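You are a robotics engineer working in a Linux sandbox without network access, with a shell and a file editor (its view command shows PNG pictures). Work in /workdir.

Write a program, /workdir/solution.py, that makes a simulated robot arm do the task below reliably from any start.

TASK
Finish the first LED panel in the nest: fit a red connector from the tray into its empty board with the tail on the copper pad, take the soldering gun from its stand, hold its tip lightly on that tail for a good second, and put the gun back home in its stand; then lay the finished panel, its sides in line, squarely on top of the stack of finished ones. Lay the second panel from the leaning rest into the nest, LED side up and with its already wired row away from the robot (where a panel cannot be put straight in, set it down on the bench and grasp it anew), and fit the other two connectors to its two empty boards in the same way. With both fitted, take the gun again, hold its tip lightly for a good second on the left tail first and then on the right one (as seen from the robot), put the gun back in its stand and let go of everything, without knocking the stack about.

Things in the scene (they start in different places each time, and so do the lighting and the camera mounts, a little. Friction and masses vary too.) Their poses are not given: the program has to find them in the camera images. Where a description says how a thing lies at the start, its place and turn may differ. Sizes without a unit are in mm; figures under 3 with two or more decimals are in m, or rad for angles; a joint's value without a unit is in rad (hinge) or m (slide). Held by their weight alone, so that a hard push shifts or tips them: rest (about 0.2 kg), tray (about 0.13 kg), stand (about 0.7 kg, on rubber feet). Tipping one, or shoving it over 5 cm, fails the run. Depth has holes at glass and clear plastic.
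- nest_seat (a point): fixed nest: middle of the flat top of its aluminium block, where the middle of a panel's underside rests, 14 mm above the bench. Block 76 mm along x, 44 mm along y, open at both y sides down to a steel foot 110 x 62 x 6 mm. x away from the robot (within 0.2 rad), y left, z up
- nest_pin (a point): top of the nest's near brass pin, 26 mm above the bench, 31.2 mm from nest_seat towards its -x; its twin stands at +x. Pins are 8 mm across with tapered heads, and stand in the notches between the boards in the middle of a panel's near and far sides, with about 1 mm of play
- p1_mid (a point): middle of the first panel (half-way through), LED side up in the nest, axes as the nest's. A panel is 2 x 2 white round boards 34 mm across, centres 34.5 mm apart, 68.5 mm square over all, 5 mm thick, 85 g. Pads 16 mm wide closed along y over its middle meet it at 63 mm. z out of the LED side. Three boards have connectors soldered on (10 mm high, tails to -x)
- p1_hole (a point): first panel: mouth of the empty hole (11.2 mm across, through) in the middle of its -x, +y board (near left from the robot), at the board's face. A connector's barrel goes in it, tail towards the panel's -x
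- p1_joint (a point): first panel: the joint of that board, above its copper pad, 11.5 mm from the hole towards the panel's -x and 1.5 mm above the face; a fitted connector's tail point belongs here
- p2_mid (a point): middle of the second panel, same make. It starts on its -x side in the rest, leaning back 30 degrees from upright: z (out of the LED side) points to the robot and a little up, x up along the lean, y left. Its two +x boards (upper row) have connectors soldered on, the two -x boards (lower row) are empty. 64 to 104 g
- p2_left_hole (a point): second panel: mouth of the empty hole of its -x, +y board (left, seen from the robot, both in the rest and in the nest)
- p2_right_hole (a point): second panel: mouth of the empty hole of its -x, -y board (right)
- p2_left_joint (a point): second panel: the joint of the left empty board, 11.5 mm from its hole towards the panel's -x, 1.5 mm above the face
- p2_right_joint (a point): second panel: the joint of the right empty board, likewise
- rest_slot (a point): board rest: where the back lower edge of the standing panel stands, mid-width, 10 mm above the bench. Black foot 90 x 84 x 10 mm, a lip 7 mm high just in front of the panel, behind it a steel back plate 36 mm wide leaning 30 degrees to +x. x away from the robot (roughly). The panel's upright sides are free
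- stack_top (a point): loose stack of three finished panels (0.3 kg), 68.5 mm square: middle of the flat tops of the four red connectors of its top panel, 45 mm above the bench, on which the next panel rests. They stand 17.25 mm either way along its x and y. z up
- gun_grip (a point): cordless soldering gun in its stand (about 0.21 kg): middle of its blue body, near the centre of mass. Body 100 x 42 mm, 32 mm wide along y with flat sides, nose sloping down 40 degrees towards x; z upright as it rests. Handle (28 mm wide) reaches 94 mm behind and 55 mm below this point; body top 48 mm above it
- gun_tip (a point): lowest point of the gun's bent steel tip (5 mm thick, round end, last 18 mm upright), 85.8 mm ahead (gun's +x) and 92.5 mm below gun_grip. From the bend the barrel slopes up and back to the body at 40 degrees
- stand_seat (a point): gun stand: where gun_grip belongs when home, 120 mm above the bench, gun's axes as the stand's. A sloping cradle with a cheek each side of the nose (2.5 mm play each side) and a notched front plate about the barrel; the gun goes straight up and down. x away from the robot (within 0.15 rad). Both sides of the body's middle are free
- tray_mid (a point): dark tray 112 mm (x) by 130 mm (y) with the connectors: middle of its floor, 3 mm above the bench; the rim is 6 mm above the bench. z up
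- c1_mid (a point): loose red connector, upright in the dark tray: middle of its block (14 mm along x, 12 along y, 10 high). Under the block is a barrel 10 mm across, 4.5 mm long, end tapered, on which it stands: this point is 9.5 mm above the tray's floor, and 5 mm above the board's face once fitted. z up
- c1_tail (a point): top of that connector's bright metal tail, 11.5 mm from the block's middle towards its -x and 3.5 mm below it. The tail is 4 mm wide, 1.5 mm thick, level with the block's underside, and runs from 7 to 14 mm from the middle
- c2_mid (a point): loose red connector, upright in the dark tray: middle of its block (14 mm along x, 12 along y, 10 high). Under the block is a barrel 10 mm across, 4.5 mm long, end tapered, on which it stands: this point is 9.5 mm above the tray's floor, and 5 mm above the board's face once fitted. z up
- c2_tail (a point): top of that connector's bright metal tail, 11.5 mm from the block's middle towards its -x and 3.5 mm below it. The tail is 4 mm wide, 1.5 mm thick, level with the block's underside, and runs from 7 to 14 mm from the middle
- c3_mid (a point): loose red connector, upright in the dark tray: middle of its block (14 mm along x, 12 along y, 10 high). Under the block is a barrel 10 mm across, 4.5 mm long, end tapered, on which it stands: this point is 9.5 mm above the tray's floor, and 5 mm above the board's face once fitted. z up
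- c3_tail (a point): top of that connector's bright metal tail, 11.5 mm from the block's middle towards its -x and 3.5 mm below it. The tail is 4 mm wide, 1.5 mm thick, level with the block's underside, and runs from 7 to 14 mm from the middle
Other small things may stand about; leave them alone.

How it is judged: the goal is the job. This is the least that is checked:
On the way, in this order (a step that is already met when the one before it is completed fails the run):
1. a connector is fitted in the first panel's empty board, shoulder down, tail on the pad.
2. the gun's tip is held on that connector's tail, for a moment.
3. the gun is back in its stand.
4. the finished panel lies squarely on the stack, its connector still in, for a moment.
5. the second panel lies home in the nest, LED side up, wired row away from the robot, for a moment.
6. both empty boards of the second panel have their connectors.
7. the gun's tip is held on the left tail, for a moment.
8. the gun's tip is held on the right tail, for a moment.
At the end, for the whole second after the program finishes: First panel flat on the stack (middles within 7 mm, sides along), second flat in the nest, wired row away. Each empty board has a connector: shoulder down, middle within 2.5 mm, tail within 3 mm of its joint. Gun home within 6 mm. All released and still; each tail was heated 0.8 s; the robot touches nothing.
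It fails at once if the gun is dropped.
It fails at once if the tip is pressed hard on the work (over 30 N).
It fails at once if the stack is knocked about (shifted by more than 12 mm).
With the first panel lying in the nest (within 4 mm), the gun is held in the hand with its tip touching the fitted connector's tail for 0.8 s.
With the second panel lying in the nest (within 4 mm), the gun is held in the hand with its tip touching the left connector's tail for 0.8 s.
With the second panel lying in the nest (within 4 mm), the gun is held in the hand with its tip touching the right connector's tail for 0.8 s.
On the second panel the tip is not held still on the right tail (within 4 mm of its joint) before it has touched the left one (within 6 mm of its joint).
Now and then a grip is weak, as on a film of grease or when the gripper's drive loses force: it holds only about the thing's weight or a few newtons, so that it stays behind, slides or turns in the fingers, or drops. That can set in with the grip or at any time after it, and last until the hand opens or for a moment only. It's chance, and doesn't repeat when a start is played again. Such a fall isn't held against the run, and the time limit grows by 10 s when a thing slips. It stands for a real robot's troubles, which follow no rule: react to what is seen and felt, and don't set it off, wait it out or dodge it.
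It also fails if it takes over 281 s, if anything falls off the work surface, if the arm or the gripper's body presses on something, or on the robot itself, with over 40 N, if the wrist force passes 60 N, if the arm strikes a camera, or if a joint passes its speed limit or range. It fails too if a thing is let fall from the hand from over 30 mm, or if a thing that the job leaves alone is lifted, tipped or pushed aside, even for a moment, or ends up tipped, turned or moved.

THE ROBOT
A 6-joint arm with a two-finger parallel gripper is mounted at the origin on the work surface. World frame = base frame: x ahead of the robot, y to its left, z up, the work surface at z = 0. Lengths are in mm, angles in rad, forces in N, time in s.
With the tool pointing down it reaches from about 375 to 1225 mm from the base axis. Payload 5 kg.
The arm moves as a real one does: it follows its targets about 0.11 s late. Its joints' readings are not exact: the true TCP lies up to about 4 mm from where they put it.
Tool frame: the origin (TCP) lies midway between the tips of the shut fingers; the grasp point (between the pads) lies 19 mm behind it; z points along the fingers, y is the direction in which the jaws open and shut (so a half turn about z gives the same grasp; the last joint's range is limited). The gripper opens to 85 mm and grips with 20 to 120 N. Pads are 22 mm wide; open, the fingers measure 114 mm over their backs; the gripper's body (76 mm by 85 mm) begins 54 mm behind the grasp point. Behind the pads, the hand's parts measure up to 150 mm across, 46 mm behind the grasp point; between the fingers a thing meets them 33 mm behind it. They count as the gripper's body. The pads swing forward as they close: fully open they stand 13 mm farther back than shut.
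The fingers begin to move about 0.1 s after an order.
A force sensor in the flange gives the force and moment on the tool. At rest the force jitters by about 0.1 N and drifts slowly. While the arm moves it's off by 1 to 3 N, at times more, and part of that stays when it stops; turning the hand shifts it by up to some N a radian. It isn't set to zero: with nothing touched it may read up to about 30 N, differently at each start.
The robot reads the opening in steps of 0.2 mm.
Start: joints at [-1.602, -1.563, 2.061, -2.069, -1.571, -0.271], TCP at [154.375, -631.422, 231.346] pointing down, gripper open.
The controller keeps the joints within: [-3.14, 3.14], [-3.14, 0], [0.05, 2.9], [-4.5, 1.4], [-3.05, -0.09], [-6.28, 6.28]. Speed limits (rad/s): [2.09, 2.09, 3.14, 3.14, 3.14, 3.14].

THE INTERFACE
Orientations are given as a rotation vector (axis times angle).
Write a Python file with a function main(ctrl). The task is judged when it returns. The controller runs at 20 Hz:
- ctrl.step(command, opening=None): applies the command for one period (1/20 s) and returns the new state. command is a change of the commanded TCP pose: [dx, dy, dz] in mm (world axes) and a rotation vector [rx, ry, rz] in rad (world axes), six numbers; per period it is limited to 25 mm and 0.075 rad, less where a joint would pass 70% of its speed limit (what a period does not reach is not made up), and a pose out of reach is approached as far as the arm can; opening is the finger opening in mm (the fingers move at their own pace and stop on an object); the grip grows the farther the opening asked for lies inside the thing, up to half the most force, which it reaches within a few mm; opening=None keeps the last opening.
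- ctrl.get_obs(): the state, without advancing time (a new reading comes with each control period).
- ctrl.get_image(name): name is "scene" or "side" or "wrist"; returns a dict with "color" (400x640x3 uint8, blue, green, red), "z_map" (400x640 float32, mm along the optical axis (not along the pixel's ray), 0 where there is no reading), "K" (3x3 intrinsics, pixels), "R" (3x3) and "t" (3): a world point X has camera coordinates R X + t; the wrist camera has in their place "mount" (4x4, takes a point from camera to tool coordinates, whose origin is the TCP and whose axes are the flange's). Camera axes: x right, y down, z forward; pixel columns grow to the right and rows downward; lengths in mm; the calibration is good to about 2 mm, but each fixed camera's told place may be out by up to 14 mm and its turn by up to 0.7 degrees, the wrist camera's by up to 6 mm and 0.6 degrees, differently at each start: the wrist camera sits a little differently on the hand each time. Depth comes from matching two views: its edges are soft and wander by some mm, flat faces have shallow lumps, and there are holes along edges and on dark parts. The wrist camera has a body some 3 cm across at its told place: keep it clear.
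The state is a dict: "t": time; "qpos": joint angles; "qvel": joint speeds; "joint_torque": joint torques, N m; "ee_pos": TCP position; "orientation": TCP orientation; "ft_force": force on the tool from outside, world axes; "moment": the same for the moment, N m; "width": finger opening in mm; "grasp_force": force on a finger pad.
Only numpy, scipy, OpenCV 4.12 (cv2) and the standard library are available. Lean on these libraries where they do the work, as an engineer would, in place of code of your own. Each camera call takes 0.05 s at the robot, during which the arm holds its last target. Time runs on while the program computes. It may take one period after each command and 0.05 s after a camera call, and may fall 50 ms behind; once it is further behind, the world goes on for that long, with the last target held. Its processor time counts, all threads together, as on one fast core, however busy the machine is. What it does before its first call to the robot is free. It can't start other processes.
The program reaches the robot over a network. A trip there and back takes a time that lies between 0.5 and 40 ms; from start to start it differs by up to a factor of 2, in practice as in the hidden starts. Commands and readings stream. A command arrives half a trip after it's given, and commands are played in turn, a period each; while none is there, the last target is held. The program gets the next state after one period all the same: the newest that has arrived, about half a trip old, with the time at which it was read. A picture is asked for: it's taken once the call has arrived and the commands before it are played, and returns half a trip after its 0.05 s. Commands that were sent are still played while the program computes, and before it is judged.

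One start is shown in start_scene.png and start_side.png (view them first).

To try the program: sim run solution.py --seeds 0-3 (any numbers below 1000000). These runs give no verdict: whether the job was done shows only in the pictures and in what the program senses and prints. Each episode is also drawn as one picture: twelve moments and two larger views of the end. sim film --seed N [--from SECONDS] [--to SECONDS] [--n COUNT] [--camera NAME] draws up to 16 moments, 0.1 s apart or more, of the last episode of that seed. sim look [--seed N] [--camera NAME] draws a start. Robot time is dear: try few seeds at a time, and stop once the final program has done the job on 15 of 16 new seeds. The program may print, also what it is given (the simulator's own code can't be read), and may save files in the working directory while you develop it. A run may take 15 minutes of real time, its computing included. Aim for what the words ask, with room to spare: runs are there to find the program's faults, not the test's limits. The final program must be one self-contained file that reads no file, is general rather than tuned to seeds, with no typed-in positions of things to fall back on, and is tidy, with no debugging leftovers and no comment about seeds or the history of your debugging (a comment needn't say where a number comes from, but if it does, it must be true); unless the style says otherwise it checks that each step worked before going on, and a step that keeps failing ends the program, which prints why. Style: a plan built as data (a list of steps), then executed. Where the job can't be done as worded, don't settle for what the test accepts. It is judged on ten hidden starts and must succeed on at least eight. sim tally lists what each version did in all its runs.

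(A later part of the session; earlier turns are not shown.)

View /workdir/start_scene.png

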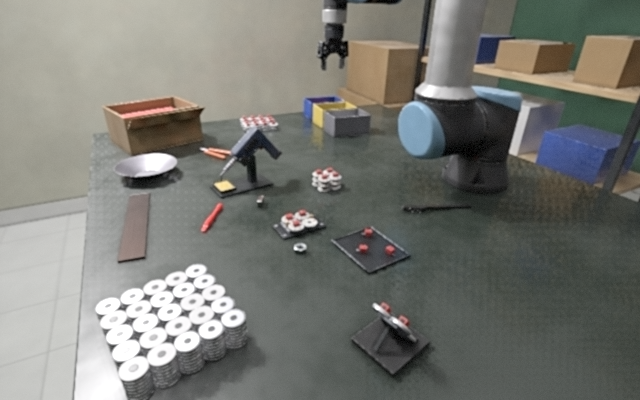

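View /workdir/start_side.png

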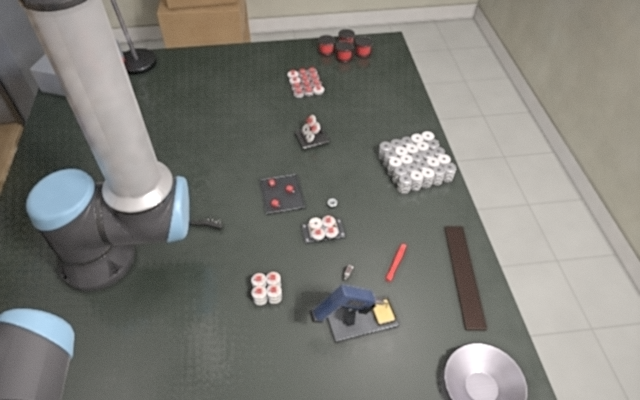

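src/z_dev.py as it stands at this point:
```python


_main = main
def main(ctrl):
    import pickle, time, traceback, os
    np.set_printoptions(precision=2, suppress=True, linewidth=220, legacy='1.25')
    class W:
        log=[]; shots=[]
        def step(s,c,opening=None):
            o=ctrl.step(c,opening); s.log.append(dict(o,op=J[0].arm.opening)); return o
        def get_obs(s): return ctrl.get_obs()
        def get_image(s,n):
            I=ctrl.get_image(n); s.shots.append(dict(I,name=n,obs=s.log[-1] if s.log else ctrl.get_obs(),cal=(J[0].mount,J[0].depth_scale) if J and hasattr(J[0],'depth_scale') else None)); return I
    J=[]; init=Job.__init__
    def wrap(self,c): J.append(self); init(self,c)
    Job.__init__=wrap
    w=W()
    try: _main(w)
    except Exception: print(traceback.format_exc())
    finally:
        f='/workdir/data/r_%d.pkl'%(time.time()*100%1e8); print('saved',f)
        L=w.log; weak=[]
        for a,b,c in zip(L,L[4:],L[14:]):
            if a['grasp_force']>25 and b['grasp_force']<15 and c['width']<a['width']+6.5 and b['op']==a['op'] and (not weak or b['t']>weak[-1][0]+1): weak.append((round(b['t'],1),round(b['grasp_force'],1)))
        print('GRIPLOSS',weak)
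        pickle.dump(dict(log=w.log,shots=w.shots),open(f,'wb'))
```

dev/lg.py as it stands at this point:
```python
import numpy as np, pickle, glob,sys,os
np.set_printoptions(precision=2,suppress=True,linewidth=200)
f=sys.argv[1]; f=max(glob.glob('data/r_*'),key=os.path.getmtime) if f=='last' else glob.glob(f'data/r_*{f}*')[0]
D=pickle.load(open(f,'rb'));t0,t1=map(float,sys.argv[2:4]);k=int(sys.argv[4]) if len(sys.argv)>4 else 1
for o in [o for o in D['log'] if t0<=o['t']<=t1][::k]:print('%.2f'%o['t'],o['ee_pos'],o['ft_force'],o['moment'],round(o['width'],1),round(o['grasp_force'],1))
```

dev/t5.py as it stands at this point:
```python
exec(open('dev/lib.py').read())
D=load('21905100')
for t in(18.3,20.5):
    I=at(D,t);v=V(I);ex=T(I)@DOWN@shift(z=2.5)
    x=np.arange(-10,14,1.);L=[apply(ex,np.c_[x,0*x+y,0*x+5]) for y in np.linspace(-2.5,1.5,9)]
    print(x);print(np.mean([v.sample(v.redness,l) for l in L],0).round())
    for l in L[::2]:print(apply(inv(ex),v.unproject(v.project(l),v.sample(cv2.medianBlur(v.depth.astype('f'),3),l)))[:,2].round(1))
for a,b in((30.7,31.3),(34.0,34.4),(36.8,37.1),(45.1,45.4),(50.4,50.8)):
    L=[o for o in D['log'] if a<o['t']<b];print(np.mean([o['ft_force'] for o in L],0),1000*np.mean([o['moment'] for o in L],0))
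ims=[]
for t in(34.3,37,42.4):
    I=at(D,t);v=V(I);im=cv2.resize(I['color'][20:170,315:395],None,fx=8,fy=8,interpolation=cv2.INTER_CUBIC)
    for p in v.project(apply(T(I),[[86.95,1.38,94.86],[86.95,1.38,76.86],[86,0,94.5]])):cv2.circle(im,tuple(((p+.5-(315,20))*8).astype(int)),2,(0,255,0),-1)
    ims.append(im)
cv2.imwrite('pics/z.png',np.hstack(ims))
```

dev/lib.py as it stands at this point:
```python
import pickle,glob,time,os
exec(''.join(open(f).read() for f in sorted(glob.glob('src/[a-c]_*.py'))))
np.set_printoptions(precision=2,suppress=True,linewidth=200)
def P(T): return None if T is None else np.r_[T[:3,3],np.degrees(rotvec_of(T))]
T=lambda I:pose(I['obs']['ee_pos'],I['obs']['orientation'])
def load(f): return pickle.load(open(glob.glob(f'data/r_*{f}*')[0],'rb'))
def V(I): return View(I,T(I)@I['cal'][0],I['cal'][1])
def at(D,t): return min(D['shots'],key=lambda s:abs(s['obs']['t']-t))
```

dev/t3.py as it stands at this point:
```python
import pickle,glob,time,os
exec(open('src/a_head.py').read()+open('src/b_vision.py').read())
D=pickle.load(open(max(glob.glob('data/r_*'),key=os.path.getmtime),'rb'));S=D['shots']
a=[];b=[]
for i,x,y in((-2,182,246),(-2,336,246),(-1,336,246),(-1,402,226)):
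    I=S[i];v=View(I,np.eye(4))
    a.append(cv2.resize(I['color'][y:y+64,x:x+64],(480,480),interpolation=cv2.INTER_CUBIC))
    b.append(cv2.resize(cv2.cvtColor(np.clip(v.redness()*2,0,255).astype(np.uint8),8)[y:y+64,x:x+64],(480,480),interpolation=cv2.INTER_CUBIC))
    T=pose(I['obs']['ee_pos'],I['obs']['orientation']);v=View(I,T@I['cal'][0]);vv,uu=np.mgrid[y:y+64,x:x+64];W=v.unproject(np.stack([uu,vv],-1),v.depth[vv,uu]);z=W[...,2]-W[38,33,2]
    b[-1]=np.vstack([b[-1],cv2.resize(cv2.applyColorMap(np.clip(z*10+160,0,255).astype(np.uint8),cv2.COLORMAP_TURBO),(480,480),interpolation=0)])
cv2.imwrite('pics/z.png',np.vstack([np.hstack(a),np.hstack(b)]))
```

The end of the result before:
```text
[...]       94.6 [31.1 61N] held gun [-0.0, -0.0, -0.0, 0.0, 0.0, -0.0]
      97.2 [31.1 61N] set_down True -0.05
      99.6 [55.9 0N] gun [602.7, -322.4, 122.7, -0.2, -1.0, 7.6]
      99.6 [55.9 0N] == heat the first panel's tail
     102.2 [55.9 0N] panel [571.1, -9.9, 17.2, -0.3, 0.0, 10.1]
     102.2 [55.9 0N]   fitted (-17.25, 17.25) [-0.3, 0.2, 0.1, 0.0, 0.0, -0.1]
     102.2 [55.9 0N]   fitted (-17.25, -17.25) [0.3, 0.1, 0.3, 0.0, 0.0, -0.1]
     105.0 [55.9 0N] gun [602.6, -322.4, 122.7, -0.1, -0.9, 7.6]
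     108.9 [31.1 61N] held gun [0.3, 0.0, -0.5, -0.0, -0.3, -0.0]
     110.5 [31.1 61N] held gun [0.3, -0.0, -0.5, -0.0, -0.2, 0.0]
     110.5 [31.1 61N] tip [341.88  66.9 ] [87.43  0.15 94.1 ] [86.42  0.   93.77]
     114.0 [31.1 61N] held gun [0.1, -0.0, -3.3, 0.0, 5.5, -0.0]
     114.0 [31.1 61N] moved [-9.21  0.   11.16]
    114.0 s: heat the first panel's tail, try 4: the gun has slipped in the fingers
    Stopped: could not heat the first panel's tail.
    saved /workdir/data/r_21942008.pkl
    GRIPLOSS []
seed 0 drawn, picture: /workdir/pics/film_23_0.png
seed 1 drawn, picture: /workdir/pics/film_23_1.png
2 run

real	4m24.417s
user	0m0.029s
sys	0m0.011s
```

```bash
cd /workdir; ls -la data/r_*; df -h . | tail -1; python3 - <<'E'
import pickle,os
for f in('21942008','21947280'):
    u=pickle._Unpickler(open(f'data/r_{f}.pkl','rb'))
    try:u.load()
    except Exception as e:pass
    shots=[v for v in u.memo.values() if isinstance(v,dict) and 'color' in v];log=[v for v in u.memo.values() if isinstance(v,list) and len(v)>500][0]
    print(len(shots),shots[-1]['obs']['t']);os.remove(f'data/r_{f}.pkl');os.mkdir(f'data/r_{f}')
    pickle.dump(log,open(f'data/r_{f}/log.pkl','wb'))
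    for i in range(0,len(shots),20):pickle.dump(shots[i:i+20],open(f'data/r_{f}/s{i:03d}.pkl','wb'))
s=open('src/z_dev.py').read()
s=s.replace("r_%d.pkl'%(time.time()*100%1e8); print('saved',f)","r_%d'%(time.time()*100%1e8); print('saved',f); os.mkdir(f)")
s=s.replace("pickle.dump(dict(log=w.log,shots=w.shots),open(f,'wb'))","pickle.dump(w.log,open(f+'/log.pkl','wb'))\n        for i in range(0,len(w.shots),20): pickle.dump(w.shots[i:i+20],open(f+'/s%03d.pkl'%i,'wb'))")
open('src/z_dev.py','w').write(s)
L="dict(log=pickle.load(open(f+'/log.pkl','rb')),shots=sum((pickle.load(open(g,'rb')) for g in sorted(glob.glob(f+'/s*'))),[])) if os.path.isdir(f) else pickle.load(open(f,'rb'))"
for n in('show','lg'):
    s=open(f'dev/{n}.py').read().replace("D=pickle.load(open(f,'rb'))","D="+L);open(f'dev/{n}.py','w').write(s)
s=open('dev/lib.py').read().replace("def load(f): return pickle.load(open(glob.glob(f'data/r_*{f}*')[0],'rb'))","def load(f):\n    f=glob.glob(f'data/r_*{f}*')[0];return "+L);open('dev/lib.py','w').write(s)
E
cat > dev/t6.py <<'E'
exec(open('dev/lib.py').read())
D=load('21942008');a=[];b=[]
for t in(40.2,41.9,45.4,49.4,71.6):
    I=at(D,t);v=V(I);ex=T(I)@DOWN@shift(z=-1);edge,along,s=gun_blob(v,ex[:3,3]);im=cv2.resize(I['color'],None,fx=2,fy=2)
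    for p,al in zip(edge,along):cv2.circle(im,tuple(((p+.5)*2).astype(int)),1,(0,0,255) if abs(al[0])>2.5*abs(al[1]) else (0,255,0),-1)
    a.append(im[:,540:900]);b.append(cv2.resize(cv2.cvtColor(np.clip(v.blueness*6+40,0,255).astype(np.uint8),8),None,fx=2,fy=2)[:,540:900])
cv2.imwrite('pics/z.png',np.vstack([np.hstack(a),np.hstack(b)]))
E
python3 dev/t6.py
```

View /workdir/pics/z.png

View /workdir/pics/film_23_0.png

```text
-rw-r--r-- 1 agent agent 21707507 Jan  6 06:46 data/r_21797138.pkl
-rw-r--r-- 1 agent agent 47172252 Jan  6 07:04 data/r_21905100.pkl
-rw-r--r-- 1 agent agent 67108864 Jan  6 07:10 data/r_21942008.pkl
-rw-r--r-- 1 agent agent 67108864 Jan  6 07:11 data/r_21947280.pkl
/dev/vda        252G  2.5G   79G   3% /
36 86.0833
36 94.7167
```

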